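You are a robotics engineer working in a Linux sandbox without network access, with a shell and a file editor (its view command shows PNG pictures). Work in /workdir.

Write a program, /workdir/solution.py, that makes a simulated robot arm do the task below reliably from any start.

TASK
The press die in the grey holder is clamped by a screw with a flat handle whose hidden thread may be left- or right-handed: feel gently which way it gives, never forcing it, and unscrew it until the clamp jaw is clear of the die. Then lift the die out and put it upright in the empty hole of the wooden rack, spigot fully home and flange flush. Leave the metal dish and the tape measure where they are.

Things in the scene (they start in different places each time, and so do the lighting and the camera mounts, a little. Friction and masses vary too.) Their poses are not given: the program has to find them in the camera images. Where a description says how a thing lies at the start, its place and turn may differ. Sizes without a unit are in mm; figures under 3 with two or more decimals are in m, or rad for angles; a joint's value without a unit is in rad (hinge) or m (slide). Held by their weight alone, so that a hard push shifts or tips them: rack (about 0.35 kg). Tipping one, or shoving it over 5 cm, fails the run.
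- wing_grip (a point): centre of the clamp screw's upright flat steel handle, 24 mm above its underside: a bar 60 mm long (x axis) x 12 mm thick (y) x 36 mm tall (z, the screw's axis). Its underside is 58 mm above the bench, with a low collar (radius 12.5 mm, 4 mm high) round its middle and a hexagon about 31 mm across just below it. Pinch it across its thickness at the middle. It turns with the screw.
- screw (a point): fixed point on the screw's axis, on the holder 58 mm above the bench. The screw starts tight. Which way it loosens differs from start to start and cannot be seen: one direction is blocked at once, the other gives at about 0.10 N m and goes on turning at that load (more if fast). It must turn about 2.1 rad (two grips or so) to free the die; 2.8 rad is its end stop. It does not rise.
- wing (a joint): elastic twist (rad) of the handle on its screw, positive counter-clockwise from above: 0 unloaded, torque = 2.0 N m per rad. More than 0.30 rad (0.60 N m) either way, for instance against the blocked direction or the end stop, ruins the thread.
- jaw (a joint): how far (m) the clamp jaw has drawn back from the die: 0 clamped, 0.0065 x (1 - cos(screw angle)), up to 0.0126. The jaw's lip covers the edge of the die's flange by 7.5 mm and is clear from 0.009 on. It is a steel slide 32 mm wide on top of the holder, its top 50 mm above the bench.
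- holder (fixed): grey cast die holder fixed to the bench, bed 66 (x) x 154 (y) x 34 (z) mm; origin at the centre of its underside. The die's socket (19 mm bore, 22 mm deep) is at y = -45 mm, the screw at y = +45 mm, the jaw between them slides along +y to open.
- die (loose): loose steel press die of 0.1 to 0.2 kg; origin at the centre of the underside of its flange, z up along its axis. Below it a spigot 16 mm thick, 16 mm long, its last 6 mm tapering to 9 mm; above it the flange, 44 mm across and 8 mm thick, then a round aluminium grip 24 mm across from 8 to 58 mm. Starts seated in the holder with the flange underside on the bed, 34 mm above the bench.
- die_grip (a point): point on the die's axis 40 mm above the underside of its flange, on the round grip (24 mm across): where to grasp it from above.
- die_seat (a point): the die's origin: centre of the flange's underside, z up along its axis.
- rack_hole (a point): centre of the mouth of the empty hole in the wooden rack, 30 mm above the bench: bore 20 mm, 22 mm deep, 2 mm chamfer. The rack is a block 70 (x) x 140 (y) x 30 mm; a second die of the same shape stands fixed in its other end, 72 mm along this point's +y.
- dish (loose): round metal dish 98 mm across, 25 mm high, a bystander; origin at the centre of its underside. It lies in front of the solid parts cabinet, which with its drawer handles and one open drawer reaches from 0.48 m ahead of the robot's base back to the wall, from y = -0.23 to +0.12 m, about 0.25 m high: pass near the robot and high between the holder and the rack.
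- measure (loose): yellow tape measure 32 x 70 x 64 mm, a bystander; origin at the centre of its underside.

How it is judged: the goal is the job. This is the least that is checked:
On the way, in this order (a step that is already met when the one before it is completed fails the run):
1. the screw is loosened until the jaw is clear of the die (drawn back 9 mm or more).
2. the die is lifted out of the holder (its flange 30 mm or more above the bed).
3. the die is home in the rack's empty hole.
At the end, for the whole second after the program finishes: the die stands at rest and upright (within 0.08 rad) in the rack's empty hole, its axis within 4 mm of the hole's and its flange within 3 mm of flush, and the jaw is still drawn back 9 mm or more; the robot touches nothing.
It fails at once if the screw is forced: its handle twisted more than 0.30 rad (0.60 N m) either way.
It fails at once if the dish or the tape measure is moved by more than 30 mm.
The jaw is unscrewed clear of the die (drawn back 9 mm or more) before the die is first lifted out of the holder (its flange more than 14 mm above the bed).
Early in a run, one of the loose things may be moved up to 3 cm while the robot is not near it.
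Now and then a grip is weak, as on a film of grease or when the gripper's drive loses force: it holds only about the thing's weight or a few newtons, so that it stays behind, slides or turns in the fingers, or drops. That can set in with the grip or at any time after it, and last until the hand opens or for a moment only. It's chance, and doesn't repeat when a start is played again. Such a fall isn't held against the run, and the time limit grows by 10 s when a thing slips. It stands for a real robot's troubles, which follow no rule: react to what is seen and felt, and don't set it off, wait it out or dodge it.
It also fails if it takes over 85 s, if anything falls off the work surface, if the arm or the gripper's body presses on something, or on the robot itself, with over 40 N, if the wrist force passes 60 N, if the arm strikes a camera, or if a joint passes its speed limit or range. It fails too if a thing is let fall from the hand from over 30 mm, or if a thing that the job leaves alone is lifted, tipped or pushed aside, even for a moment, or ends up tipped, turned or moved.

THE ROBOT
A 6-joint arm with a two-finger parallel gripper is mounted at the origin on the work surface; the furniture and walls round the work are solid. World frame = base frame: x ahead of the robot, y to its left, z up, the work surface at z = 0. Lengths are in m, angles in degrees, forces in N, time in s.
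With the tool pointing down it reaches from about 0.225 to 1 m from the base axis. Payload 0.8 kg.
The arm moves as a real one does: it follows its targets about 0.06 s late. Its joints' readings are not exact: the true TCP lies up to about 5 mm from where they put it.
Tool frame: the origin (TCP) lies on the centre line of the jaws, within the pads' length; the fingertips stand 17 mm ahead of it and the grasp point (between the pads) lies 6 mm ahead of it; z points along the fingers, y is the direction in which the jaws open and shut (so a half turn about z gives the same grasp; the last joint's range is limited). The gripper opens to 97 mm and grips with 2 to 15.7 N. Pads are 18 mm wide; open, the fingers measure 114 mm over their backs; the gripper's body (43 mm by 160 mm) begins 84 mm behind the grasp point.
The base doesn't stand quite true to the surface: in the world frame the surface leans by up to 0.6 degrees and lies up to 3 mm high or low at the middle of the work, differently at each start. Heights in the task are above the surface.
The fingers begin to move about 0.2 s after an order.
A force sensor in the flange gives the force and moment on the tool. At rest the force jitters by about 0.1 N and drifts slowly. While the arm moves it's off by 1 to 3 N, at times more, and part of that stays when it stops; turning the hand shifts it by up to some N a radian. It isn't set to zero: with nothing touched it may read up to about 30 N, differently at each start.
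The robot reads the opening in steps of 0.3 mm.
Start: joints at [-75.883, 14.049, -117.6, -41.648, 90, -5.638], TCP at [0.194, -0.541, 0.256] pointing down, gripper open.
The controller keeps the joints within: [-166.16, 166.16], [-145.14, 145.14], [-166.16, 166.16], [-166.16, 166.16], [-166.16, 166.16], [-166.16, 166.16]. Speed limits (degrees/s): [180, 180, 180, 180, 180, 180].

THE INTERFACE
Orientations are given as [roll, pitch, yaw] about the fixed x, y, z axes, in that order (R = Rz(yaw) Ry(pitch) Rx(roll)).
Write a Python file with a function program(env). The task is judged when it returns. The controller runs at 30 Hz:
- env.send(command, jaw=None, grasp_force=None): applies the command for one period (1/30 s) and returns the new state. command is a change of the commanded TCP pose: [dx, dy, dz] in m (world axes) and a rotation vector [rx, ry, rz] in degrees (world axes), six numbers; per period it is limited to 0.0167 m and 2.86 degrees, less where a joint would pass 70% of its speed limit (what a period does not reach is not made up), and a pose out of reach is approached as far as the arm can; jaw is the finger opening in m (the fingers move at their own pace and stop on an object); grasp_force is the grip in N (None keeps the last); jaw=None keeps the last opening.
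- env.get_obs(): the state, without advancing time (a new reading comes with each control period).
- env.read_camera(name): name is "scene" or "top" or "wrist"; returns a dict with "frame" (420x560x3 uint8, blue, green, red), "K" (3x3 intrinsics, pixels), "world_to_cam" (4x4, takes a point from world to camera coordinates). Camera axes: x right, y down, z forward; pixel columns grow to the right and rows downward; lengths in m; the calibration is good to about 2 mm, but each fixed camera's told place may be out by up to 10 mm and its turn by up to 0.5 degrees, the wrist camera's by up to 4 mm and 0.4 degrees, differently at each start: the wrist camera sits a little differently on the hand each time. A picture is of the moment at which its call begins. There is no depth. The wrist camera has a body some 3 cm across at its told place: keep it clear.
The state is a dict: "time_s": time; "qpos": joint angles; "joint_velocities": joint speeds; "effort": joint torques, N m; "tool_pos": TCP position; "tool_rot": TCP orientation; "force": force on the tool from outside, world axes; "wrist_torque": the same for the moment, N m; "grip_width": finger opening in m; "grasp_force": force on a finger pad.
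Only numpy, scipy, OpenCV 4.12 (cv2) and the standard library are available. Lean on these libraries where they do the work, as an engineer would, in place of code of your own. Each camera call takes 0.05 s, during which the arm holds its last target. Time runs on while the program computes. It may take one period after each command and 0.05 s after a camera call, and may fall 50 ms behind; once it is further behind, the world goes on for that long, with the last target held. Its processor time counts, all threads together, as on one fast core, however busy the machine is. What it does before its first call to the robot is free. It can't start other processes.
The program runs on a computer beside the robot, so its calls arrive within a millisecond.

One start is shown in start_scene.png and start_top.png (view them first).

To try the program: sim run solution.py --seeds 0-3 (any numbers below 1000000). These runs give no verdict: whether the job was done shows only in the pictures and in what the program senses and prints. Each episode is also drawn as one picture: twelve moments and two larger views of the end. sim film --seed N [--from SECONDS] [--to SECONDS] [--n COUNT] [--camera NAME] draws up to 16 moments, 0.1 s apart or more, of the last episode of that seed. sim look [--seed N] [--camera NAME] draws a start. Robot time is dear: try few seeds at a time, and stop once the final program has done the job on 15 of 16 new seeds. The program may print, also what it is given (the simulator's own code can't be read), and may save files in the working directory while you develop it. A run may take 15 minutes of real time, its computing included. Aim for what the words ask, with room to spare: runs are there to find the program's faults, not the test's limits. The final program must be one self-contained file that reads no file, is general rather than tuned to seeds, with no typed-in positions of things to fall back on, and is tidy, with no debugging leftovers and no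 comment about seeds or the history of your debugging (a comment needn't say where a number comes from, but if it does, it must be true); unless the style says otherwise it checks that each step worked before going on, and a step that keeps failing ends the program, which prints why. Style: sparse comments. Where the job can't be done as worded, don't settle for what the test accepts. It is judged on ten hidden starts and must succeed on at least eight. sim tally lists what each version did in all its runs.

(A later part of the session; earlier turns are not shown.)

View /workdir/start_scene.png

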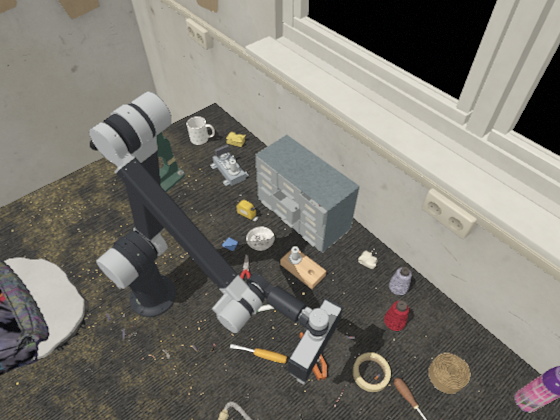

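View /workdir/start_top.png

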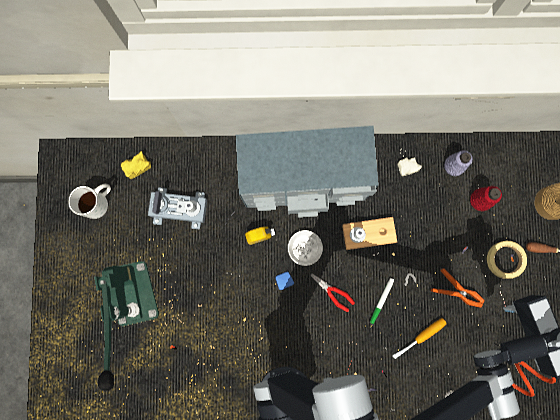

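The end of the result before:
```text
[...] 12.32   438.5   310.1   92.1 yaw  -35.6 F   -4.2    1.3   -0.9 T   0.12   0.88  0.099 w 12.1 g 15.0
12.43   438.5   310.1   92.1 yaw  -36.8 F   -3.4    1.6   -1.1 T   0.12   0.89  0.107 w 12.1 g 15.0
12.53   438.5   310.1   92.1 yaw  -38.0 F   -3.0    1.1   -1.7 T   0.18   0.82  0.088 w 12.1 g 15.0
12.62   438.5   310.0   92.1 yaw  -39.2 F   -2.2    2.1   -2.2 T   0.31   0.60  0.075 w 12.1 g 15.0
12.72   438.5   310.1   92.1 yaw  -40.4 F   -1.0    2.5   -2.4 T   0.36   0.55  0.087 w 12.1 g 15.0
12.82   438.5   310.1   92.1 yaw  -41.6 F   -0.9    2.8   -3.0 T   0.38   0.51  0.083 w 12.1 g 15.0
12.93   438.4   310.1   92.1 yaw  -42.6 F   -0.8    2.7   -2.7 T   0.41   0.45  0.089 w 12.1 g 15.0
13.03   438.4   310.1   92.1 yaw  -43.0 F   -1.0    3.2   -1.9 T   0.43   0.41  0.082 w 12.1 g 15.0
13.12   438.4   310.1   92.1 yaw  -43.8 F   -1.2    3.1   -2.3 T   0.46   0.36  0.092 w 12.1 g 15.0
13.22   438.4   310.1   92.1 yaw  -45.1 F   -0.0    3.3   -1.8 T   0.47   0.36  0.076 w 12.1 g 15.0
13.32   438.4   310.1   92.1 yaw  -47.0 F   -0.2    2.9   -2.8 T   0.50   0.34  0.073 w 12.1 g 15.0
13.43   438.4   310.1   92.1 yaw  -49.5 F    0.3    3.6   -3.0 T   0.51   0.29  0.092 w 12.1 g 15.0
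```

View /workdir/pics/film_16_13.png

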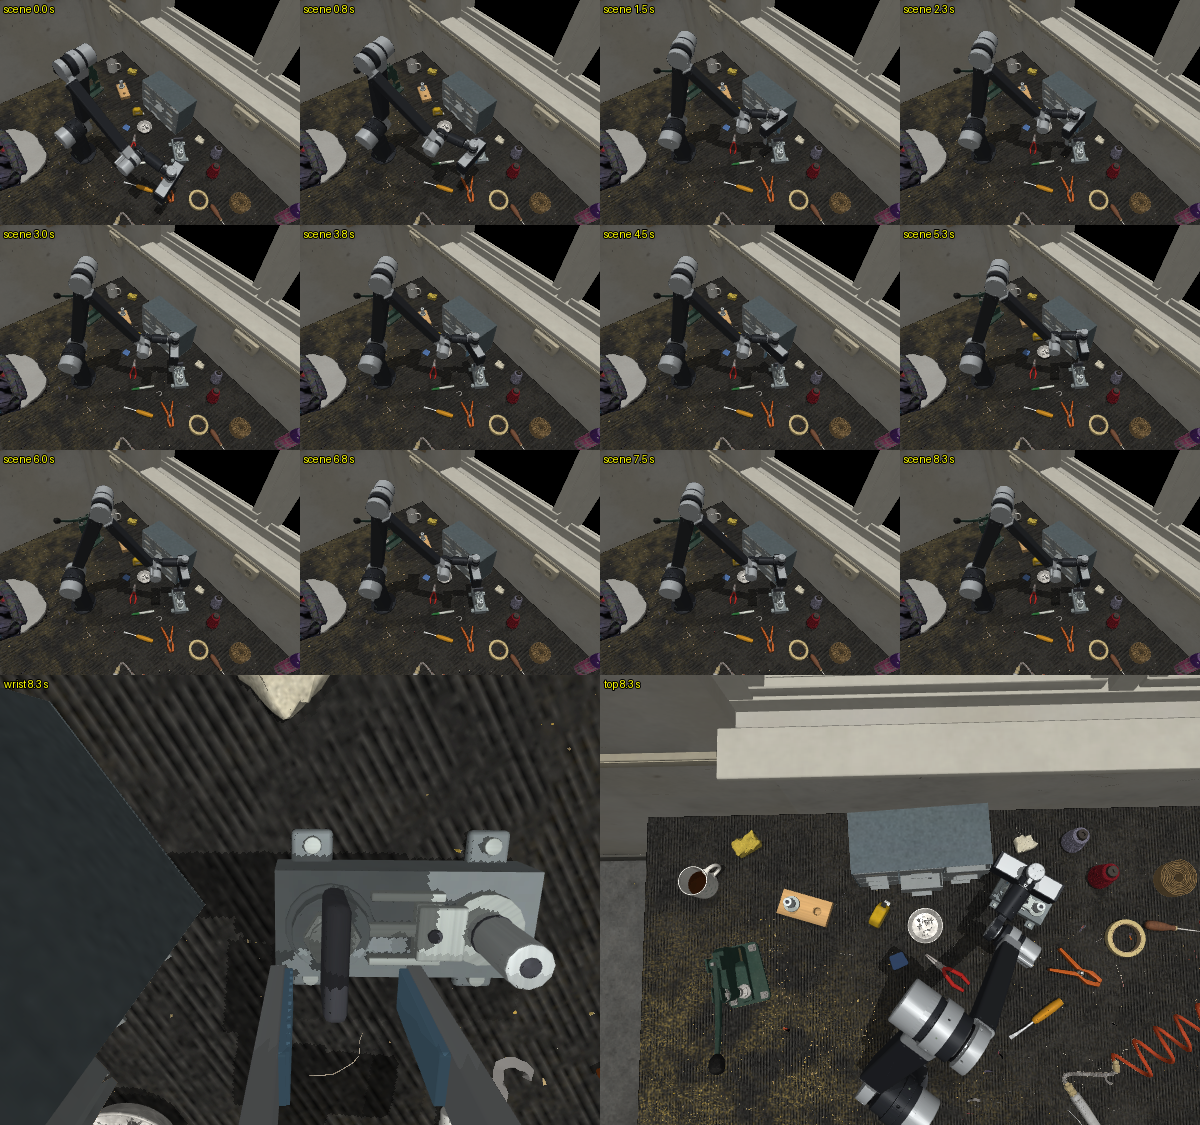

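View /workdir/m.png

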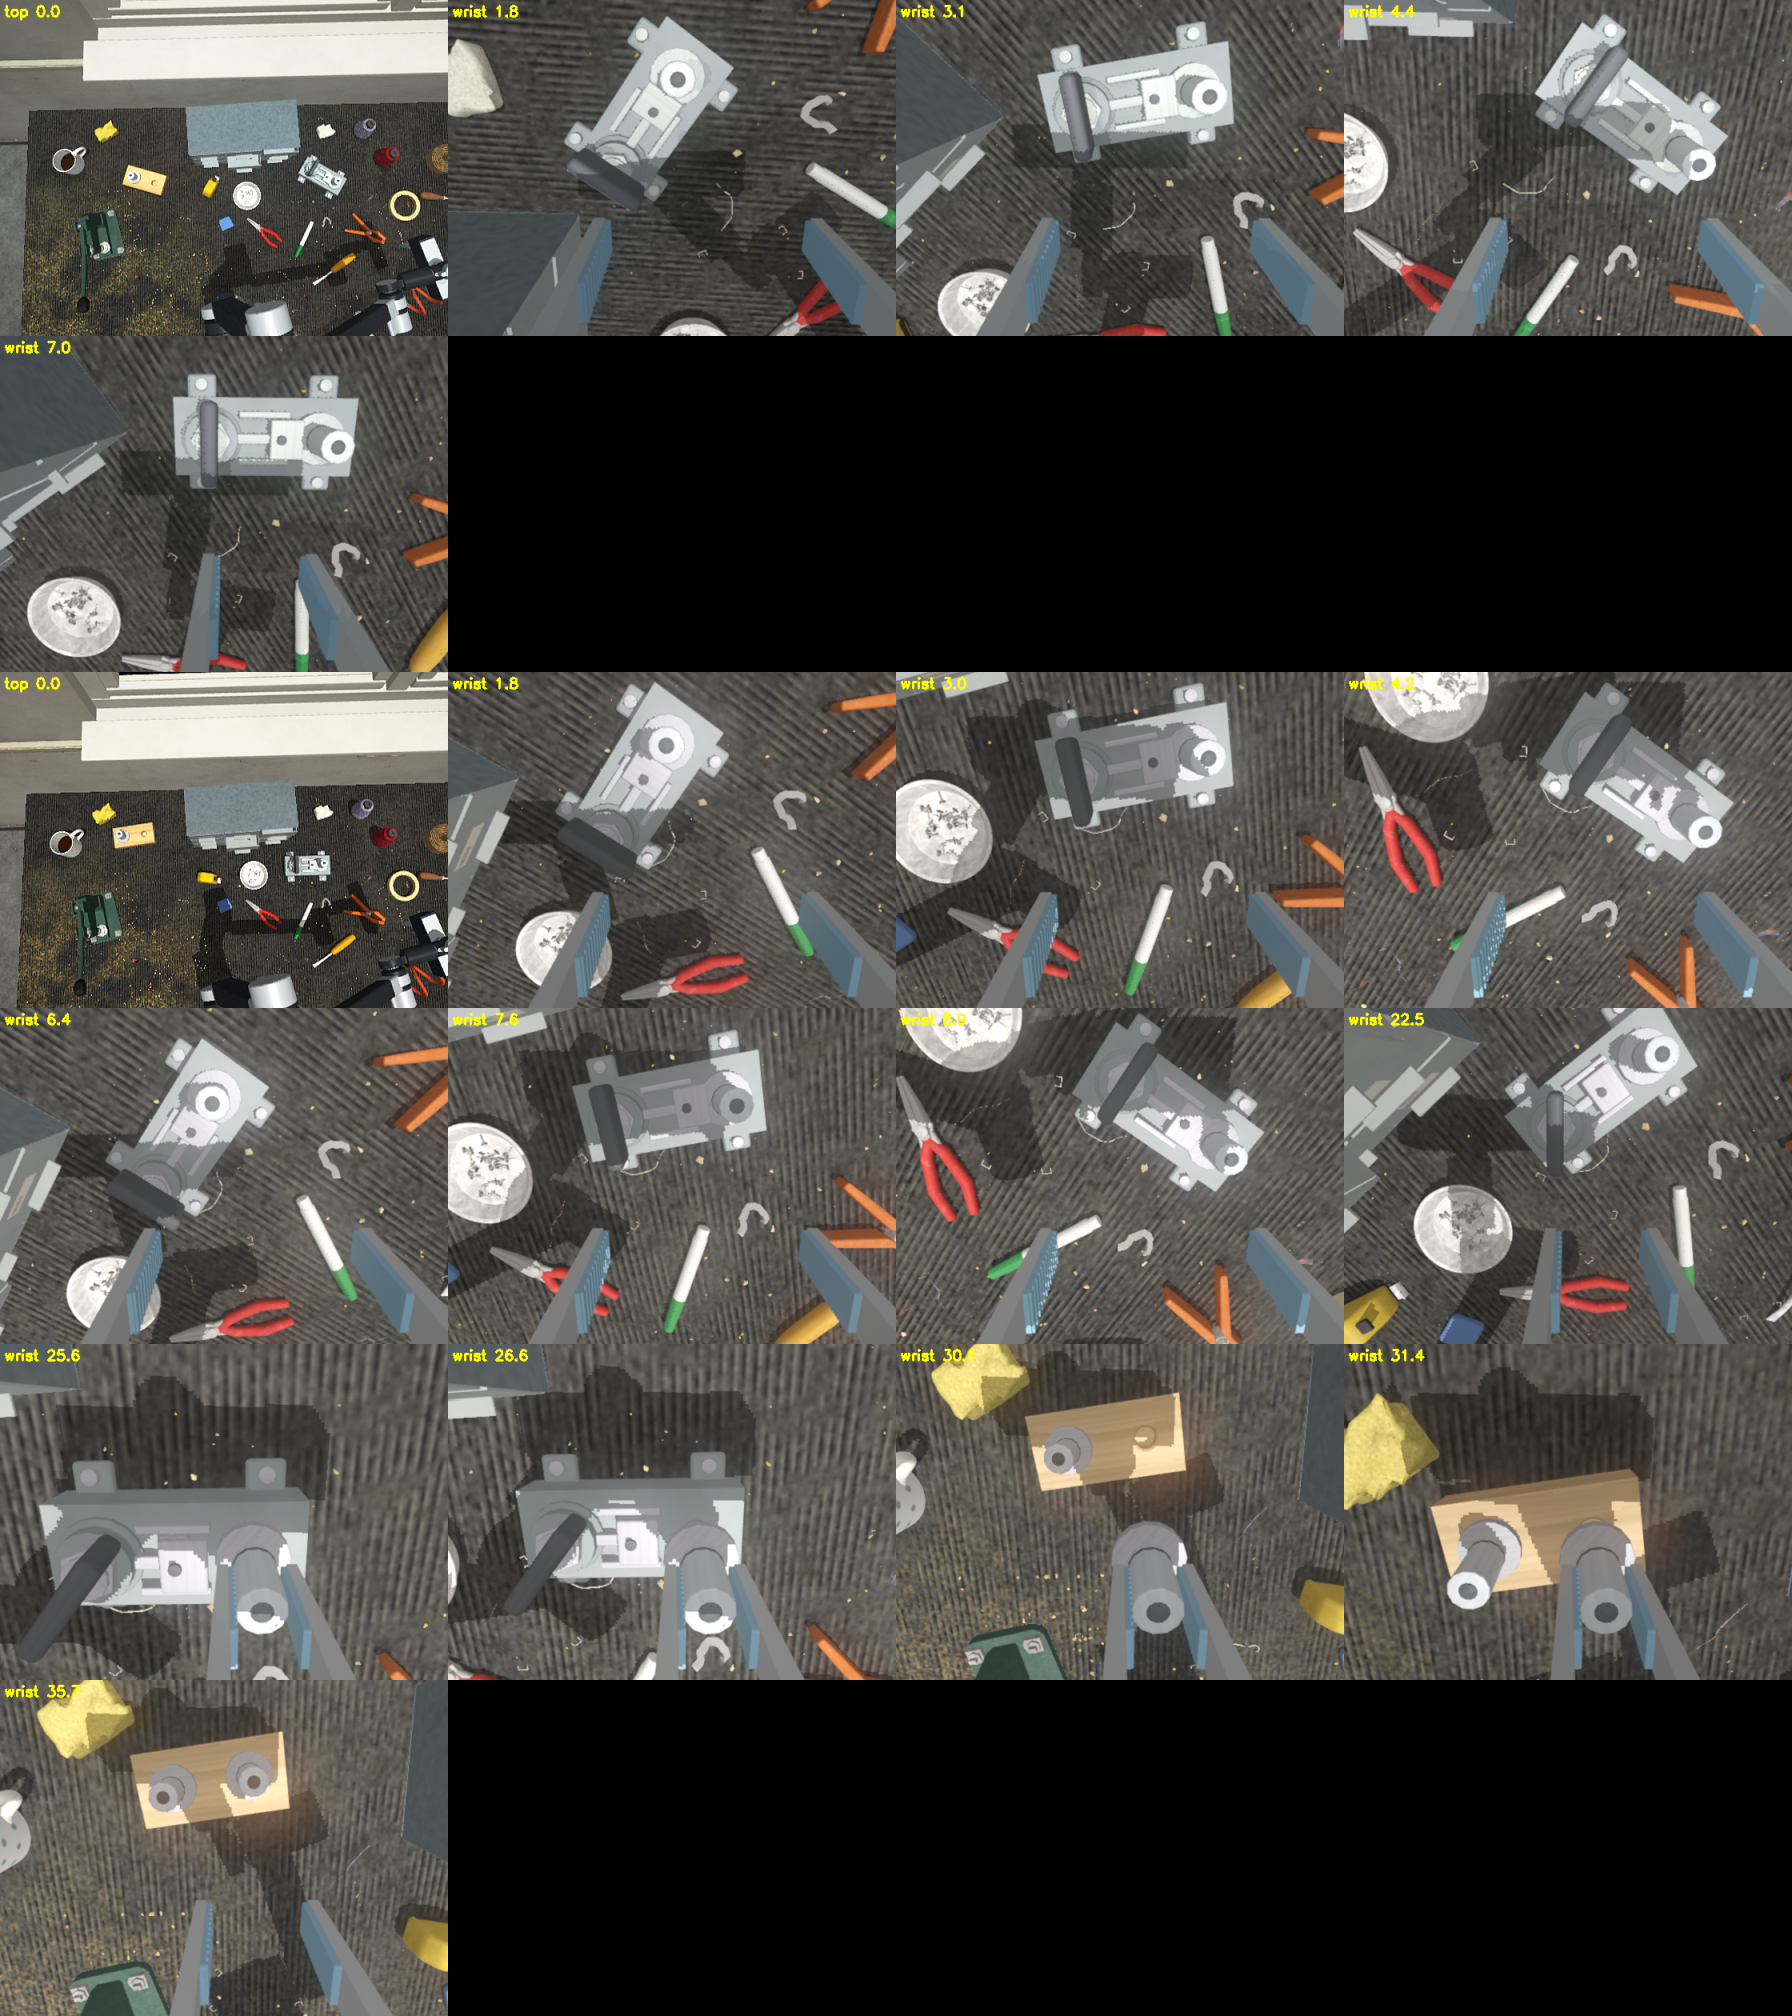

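```bash
cd /workdir; cat vis.py ctl.py > p2.py; cat >> p2.py <<'E'
def program(env):
    J=Job(env); a=J.arm; J.measure_holder(); print(J.mount*1000)
    def go(p,R,T=1.5):
        p0,r0=a.target,a.turn; d=(R*r0.inv()).as_rotvec()
        for u in np.linspace(0,1,int(T*30))[1:]:
            u=u*u*(3-2*u); t=p0+u*(np.array(p)-p0); r=Rot.from_rotvec(u*d)*r0
            a.state=env.send(np.r_[t-a.target,(r*a.turn.inv()).as_rotvec(degrees=True)]); a.target,a.turn=t,r
        for _ in range(9): a.state=env.send(np.zeros(6))
    p=a.target.copy()
    for y,w in ((-23,60),(-9,12),(-37,12),(-23,30),(-9,12),(-37,12),(-23,30),(110,45),(-110,80),(110,80),(0,80)):
        a.move(p,y*DEG,spin=w*DEG*1.3); a.rest(.2)
    a.travel(np.array([.40,-.30,.27]),0); a.rest(.3); a.look()
    for q,y in (([.36,-.2,.27],0),([.44,-.33,.25],60),([.46,-.22,.3],0),([.36,0.1,.27],0),([.46,.16,.3],0),([.36,-.3,.25],0)):
        a.move(np.array(q),y*DEG); a.rest(.3); a.look()
    for ax,an in (('y',35),('y',-40),('x',40),('x',-30)):
        go([.42,-.4,.25],Rot.from_euler(ax,an,degrees=True)*down(0),2); a.look('top'); a.look('scene'); print(ax,an,a.state['qpos'])
E
cat wrap.py >> p2.py; sim run p2.py --seeds 10
```

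```text
seed 10: ran (52.95 s, 0.15 s of it while the program computed)
  peaks (forces smoothed over 0.04 s; joint_speed as a share of its limit): {'wrist_N': 1.08, 'joint_speed': 0.51}
  printed:
    top holder [ 0.578  0.268  0.     0.     0.    -0.436] 0.7308898568153381
    top rack [ 0.442 -0.336  0.     0.     0.     0.175] 0.7893414497375488
    adj [-1.039  2.493  0.752 -1.512 -3.101 -0.554] [ 576.886  270.709    2.169    3.722    8.473 -409.507   -0.194] 0.19729902468943003 0.6724137931034483
    [-1.039  2.493  0.752 -1.512 -3.101 -0.554]
    y 35 [ -41.893   22.529 -100.158   -5.249   67.562  -43.823]
    y -40 [ -60.047   20.246 -132.268  -85.411  123.946  -60.594]
    x 40 [-56.254  23.852 -97.242   3.826 111.095 -70.266]
    x -30 [ -42.099   18.651 -128.663  -78.687   68.324  -53.785]
    d/r_1799218203964.pk
seed 10 drawn, picture: /workdir/pics/film_17_10.png
1 run
```

```bash
cd /workdir; cat > t7.py <<'E'
import pickle,cv2,numpy as np,glob
def plot(x,y,t,title,w=800,h=400):
    im=np.full((h,w,3),255,np.uint8); X=20+(x-x.min())/np.ptp(x)*(w-40); Y=h-20-(y-y.min())/np.ptp(y)*(h-40)
    col=cv2.applyColorMap(np.uint8((t-t.min())/np.ptp(t)*255)[None],cv2.COLORMAP_JET)[0]
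    for i in range(len(x)-1): cv2.line(im,(int(X[i]),int(Y[i])),(int(X[i+1]),int(Y[i+1])),col[i].tolist(),1)
    cv2.putText(im,'%s x %.0f..%.0f y %.2f..%.2f'%(title,x.min(),x.max(),y.min(),y.max()),(5,15),0,.5,0); return im
log,pics=pickle.load(open('d/r_1799218203964.pk','rb'))
t=np.array([o['time_s'] for o in log]); y=np.array([o['tool_rot'][2] for o in log]); W=np.array([np.r_[o['force'],o['wrist_torque']] for o in log])
m=(t>4)&(t<31); m2=(t>7.5)&(t<16.5)
cv2.imwrite('m0.png',np.vstack([np.hstack([plot(y[m],W[m,5],t[m],'tz'),plot(y[m2],W[m2,5],t[m2],'tz')]),np.hstack([plot(y[m],W[m,0],t[m],'fx'),plot(y[m],W[m,1],t[m],'fy')]),np.hstack([plot(y[m],W[m,2],t[m],'fz'),plot(y[m],W[m,3],t[m],'tx')])]))
I=[c['frame'] for n,c,o in pics if n=='wrist'][4:]
I+=[I[0]*0]*(9-len(I))
cv2.imwrite('m1.png',np.vstack([np.hstack(I[i:i+3]) for i in (0,3,6)]))
I=[c['frame'] for n,c,o in pics if n!='wrist'][1:]
cv2.imwrite('m2.png',np.vstack([np.hstack([cv2.resize(i[100:420,280:560],None,fx=1.7,fy=1.7) for i in I[0::2]]),np.hstack([cv2.resize(i[80:400,140:420],None,fx=1.7,fy=1.7) for i in I[1::2]])]))
E
python3 t7.py
```

View /workdir/m0.png

View /workdir/m1.png

View /workdir/m2.png

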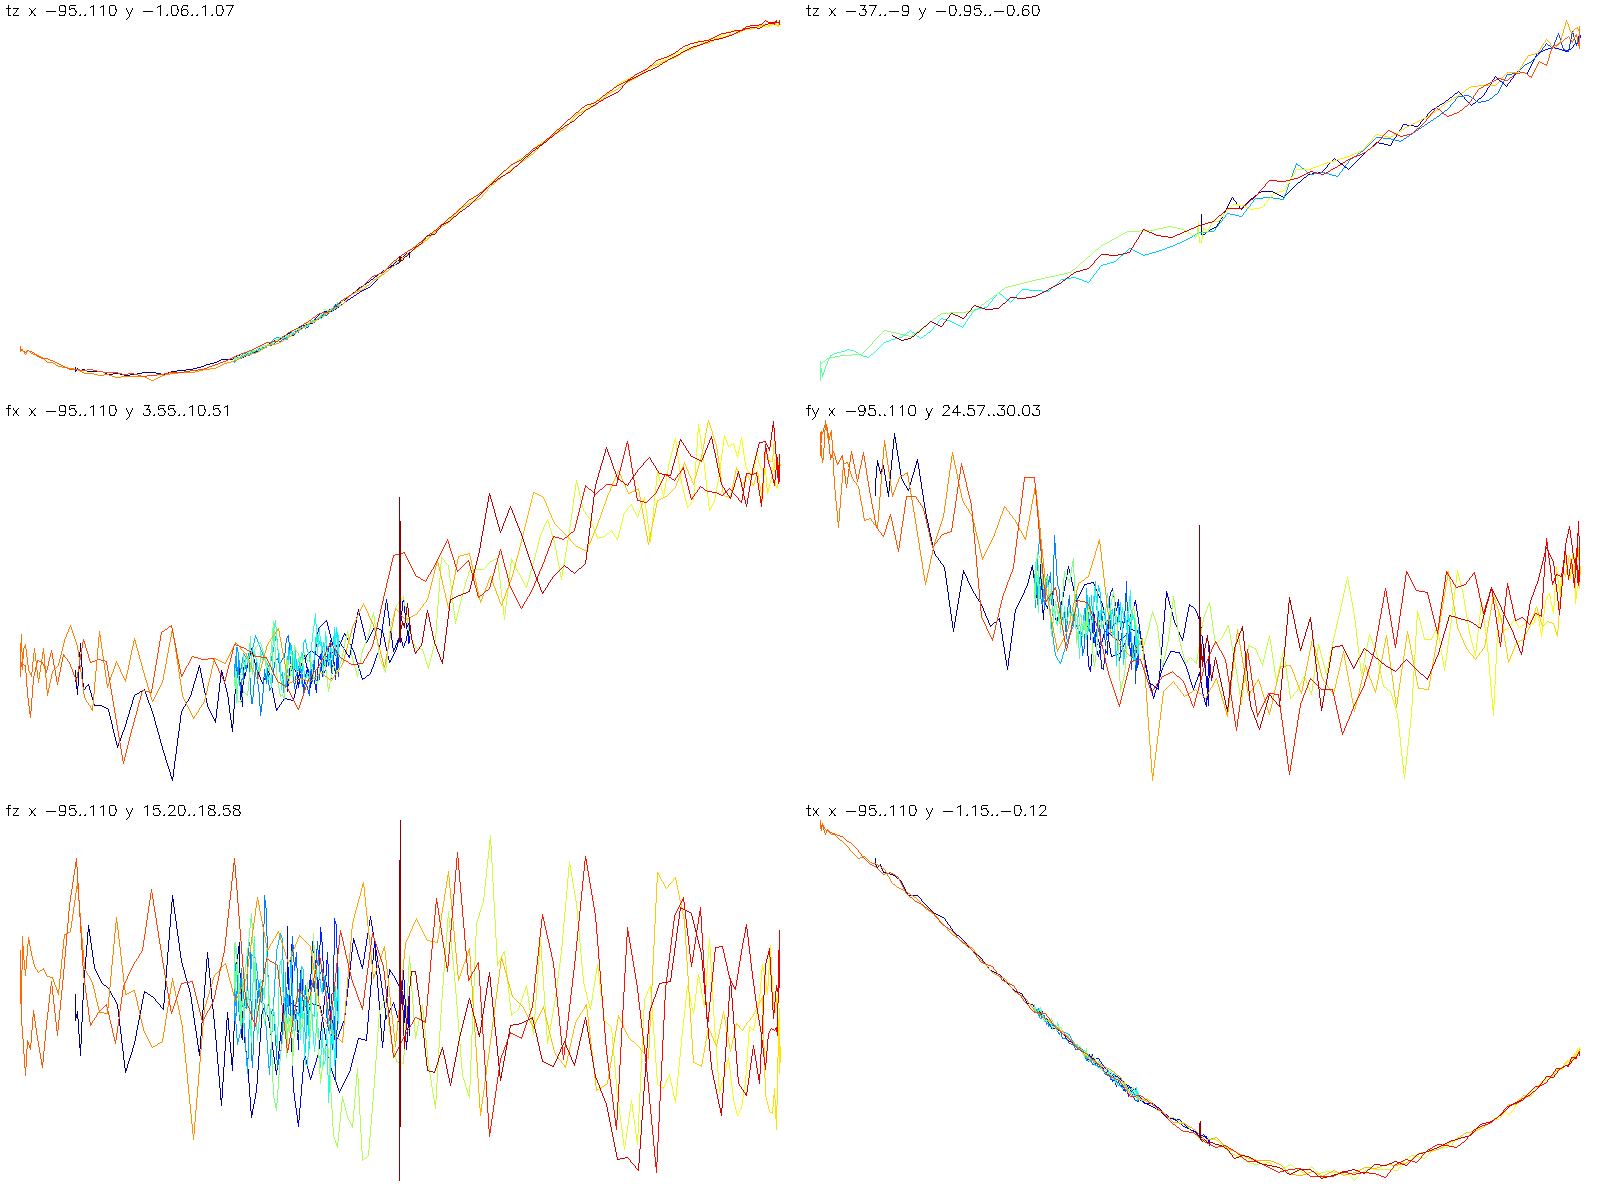

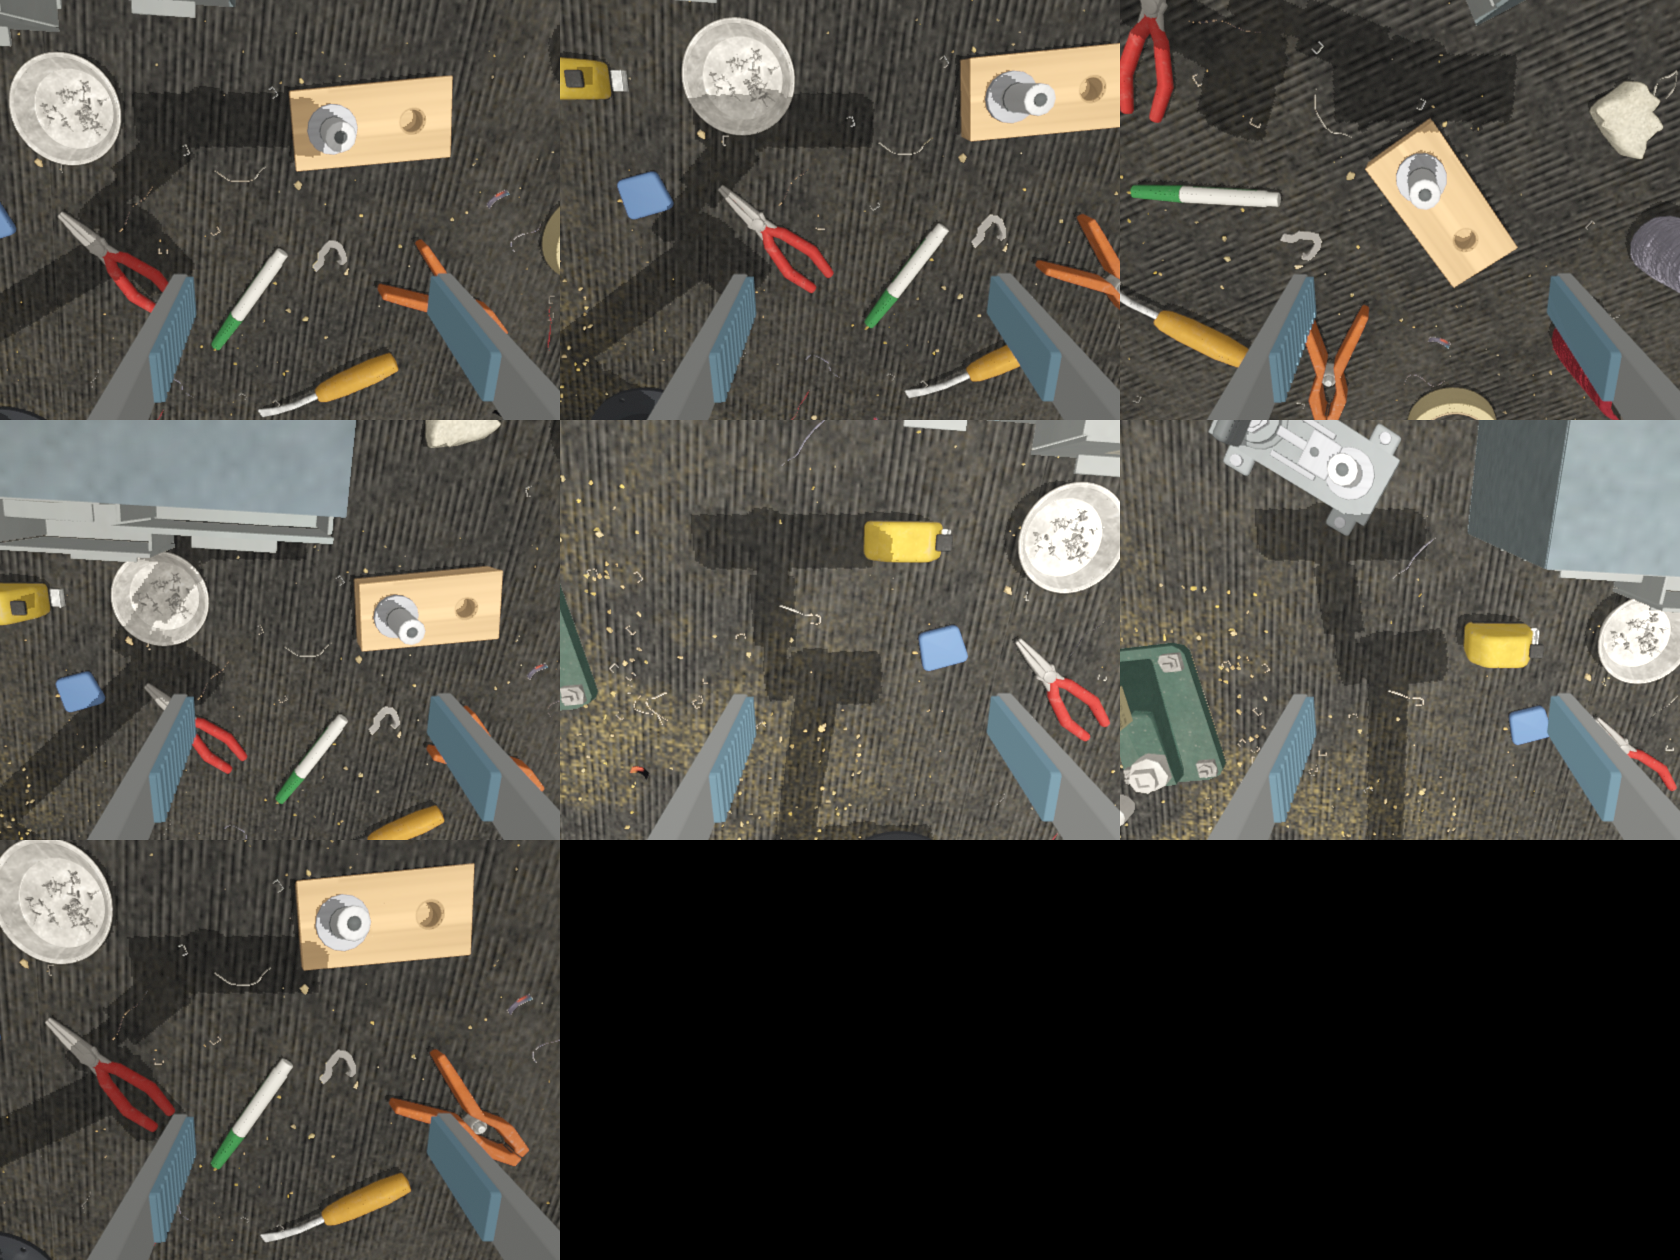

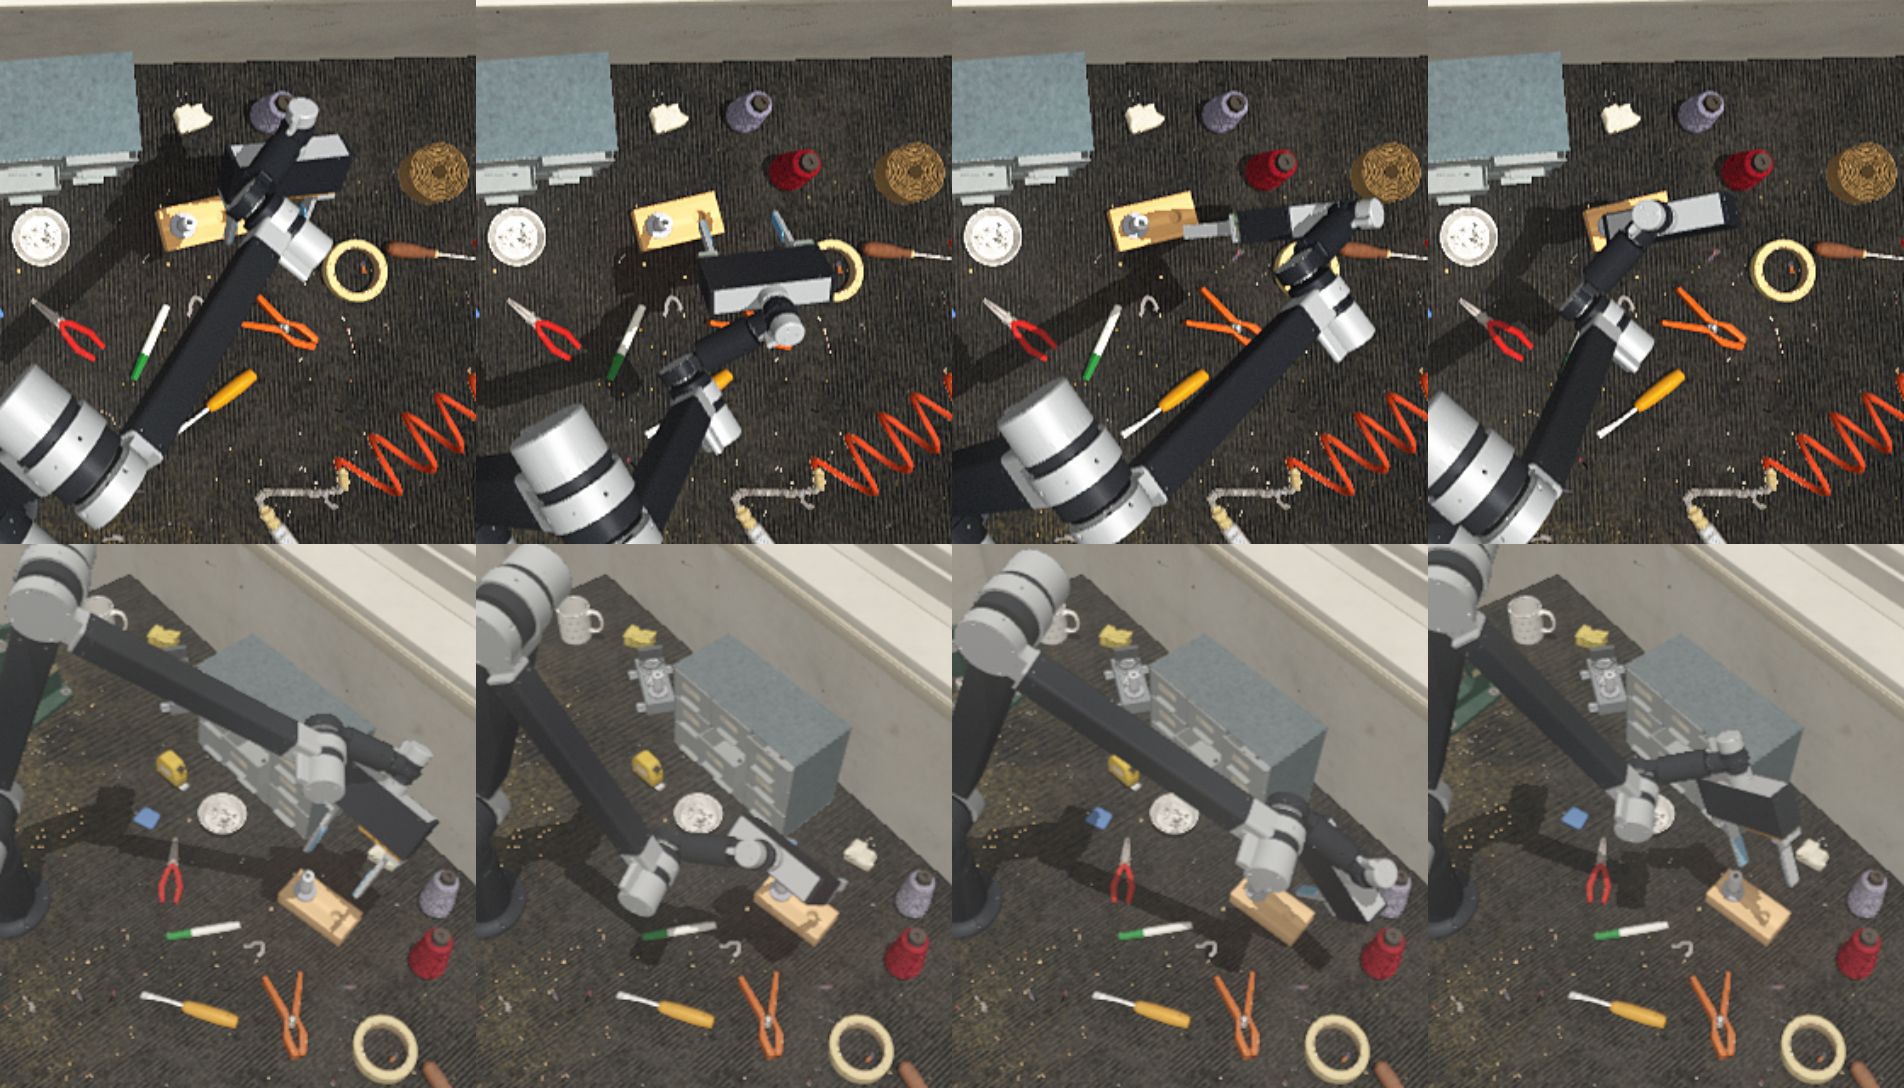

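```bash
cd /workdir; cat > t8.py <<'E'
exec(open('vis.py').read())
import pickle,glob
np.set_printoptions(precision=3,suppress=True,linewidth=200)
log,pics=pickle.load(open('d/r_1799218203964.pk','rb'))
t=np.array([o['time_s'] for o in log]); R=Rot.from_euler('xyz',[o['tool_rot'] for o in log],degrees=True).as_matrix()
F=np.array([o['force'] for o in log]); T=np.array([o['wrist_torque'] for o in log]); Q=np.radians([o['qpos'] for o in log]); P=np.array([o['tool_pos'] for o in log])
A=np.concatenate([R,np.tile(np.eye(3),(len(R),1,1))],2)
c=np.linalg.lstsq(A.reshape(-1,6),F.ravel(),rcond=None)[0]; print('force',c,(A@c-F).std(0)); Fw=c[3:]
B=np.c_[R.reshape(-1,9),np.ones(len(R))]; k=np.linalg.lstsq(B,T,rcond=None)[0]; print(k.T,(B@k-T).std(0))
def feat(R,Fw): return np.concatenate([R,np.cross(R,Fw,axisa=1,axisc=1),np.tile(np.eye(3),(len(R),1,1))],2)
for f in (Fw,Fw*[1,1,0]):
    C=feat(R,f); k=np.linalg.lstsq(C.reshape(-1,9),T.ravel(),rcond=None)[0]; print(k,(C@k-T).std(0))
def fk(x,q):
    d1,a2,a3,d4,d5,L=x; th=q[:,1]; t3=q[:,1]-q[:,2]; t4=t3+q[:,3]
    r=a2*np.sin(th)+a3*np.sin(t3)+d5*np.sin(t4); z=d1+a2*np.cos(th)+a3*np.cos(t3)+d5*np.cos(t4)
    return np.c_[r*np.cos(q[:,0])-d4*np.sin(q[:,0]),r*np.sin(q[:,0])+d4*np.cos(q[:,0]),z]+L*R[:,:,2]
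s=least_squares(lambda x:(fk(x,Q)-P).ravel(),[.2,.4,.4,.05,.1,.2]); print(s.x,abs(s.fun).max())
def tri(obs):
    def res(X): return np.concatenate([p.project(X,m)-u for p,m,u in obs])
    s=least_squares(res,[.5,-.2,.2]); return s.x,s.fun
W=[Picture(c) for n,c,o in pics if n=='wrist'][4:]; m=np.array([-1.039,2.493,0.752,-1.512,-3.101,-0.554])/1e3
l13,p13=pickle.load(open('d/r_1799217874026.pk','rb')); V=[Picture(c) for n,c,o in p13]; m13=np.array([2.726,0.635,0.167,1.641,2.666,0.166])/1e3
def on(p,m,u,z): return least_squares(lambda X:p.project(np.r_[X,z],m)-u,[.5,0]).x
for z in (.2,.22,.235,.25): print(z,'right top',on(W[3],m,(348,96),z),on(W[3],m,(355,0),z),on(W[3],m,(0,76),z),'left top',on(W[5],m,(428,149),z),on(W[5],m,(447,0),z))
print('bottom',on(V[5],m13,(159,121),.003),on(V[3],m13,(134,147),.003),'left',on(W[5],m,(349,115),.002))
sc=[Picture(c) for n,c,o in pics if n=='scene'][1]; Z=np.zeros(6)
print(tri([(W[3],m,(348,96)),(sc,Z,(140+(792-476)/1.7,80+(775-544)/1.7))]))
cv2.imwrite('m.png',np.hstack([cv2.resize(W[3].frame[:200,:400],None,fx=2.5,fy=2.5),cv2.resize(sc.frame[130:255,240:380],None,fx=4,fy=4,interpolation=cv2.INTER_CUBIC)]))
E
python3 t8.py
```

View /workdir/m.png

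```text
force [-1.125  1.794  1.647  7.489 28.257 18.468] [0.553 0.601 0.594]
[[ 0.083  0.032  2.316 -0.422  0.501 -0.066 -1.721 -0.287  0.525 -0.034]
 [ 0.447 -0.518  0.296  0.108  0.062 -0.3    0.412 -0.017 -0.168 -0.017]
 [-0.676  0.749  0.123  0.184 -0.19  -0.64  -0.5   -0.805 -0.01   0.006]] [0.014 0.012 0.01 ]
[ 0.083  0.05  -0.007 -0.024  0.026 -0.03   0.253 -0.07  -0.001] [0.049 0.048 0.043]
[-0.421 -0.378  0.004 -0.023  0.026  0.002 -0.613  0.167  0.001] [0.082 0.124 0.038]
[0.246 0.491 0.409 0.056 0.148 0.194] 3.885780586188048e-16
0.2 right top [ 0.539 -0.237] [ 0.586 -0.232] [ 0.525 -0.049] left top [0.515 0.095] [0.591 0.103]
0.22 right top [ 0.539 -0.233] [ 0.582 -0.229] [ 0.526 -0.061] left top [0.517 0.102] [0.587 0.11 ]
0.235 right top [ 0.539 -0.231] [ 0.58  -0.227] [ 0.527 -0.071] left top [0.519 0.108] [0.584 0.115]
0.25 right top [ 0.539 -0.229] [ 0.577 -0.225] [ 0.528 -0.081] left top [0.521 0.114] [0.581 0.12 ]
bottom [ 0.536 -0.226] [ 0.536 -0.227] left [0.517 0.109]
(array([ 0.539, -0.233,  0.224]), array([-0.192,  0.142,  1.515,  0.022]))
```

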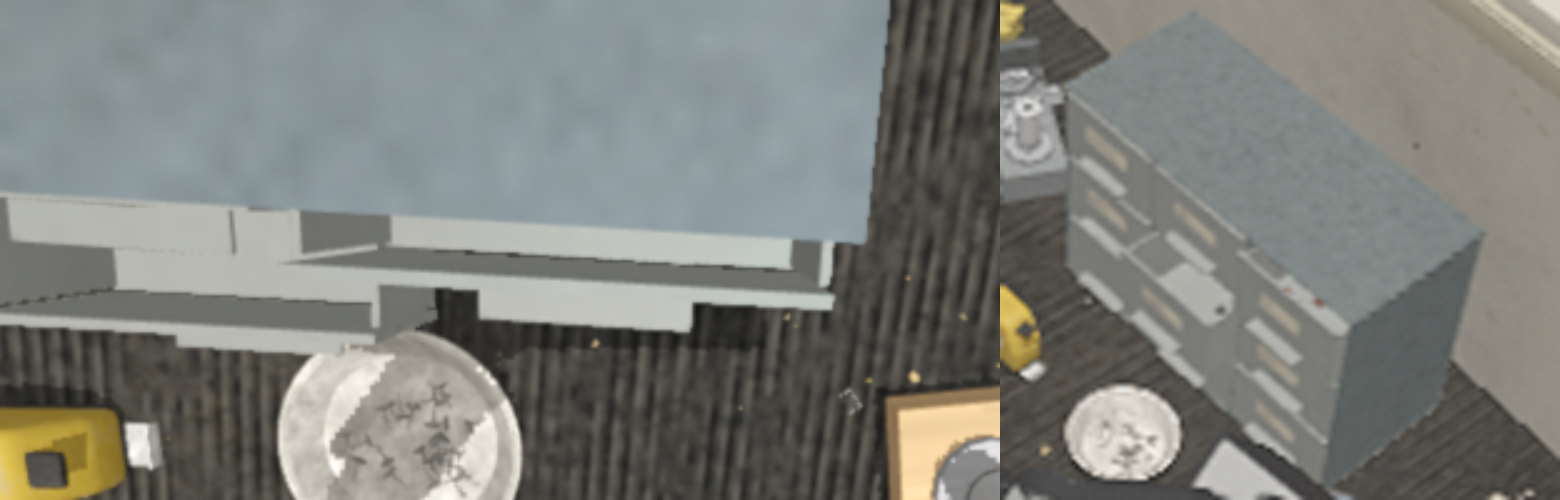

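```bash
cd /workdir; cat > t9.py <<'E'
exec(open('vis.py').read())
import pickle,glob
np.set_printoptions(precision=3,suppress=True,linewidth=200)
for f in sorted(glob.glob('d/r_*'))[2:-1]:
    log,pics=pickle.load(open(f,'rb'))
    t=np.array([o['time_s'] for o in log]); R=Rot.from_euler('xyz',[o['tool_rot'] for o in log],degrees=True).as_matrix()
    F=np.array([o['force'] for o in log]); T=np.array([o['wrist_torque'][2] for o in log]); y=np.array([o['tool_rot'][2] for o in log])
    free=np.array([o['tool_pos'][2]>.14 and o['grasp_force']<.5 for o in log]); t0=t[np.argmin(free)]; tr=free&(t<t0); te=free&~tr
    B=np.c_[R.reshape(-1,9),np.ones(len(R))]; k=np.linalg.solve(B[tr].T@B[tr]+1e-3*np.eye(10),B[tr].T@T[tr]); e=(B@k-T)
    A=np.concatenate([R,np.tile(np.eye(3),(len(R),1,1))],2); a=A[tr].reshape(-1,6); c=np.linalg.solve(a.T@a+.1*np.diag([1,1,1,0,0,0]),a.T@F[tr].ravel())
    if te.any(): print(f,'train yaw %.0f..%.0f test %.0f..%.0f'%(y[tr].min(),y[tr].max(),y[te].min(),y[te].max()),'ptp %.2f'%np.ptp(T[free]),'err %.3f %.3f max %.3f'%(e[tr].std(),e[te].std(),abs(e[te]).max()),(A@c-F)[te].std(0))
E
python3 t9.py
```

```text
d/r_1799217542668.pk train yaw -70..50 test -75..106 ptp 0.13 err 0.006 0.007 max 0.022 [0.693 0.635 0.667]
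d/r_1799217546388.pk train yaw -80..10 test -145..36 ptp 1.79 err 0.009 0.016 max 0.056 [0.622 0.656 0.62 ]
d/r_1799217546740.pk train yaw -70..35 test -116..67 ptp 0.21 err 0.007 0.007 max 0.024 [0.637 0.653 0.608]
d/r_1799217549754.pk train yaw -70..25 test -125..62 ptp 0.39 err 0.008 0.008 max 0.025 [0.662 0.609 0.646]
Traceback (most recent call last):
  File "/workdir/t9.py", line 10, in <module>
    A=np.concatenate([R,np.tile(np.eye(3),(len(R),1,1))],2); a=A[tr].reshape(-1,6); c=np.linalg.solve(a.T@a+.1*np.diag([1,1,1,0,0,0]),a.T@F[tr].ravel())
                                                                                      ~~~~~~~~~~~~~~~^^^^^^^^^^^^^^^^^^^^^^^^^^^^^^^^^^^^^^^^^^^^^^^^^^^
numpy.linalg.LinAlgError: Singular matrix
```

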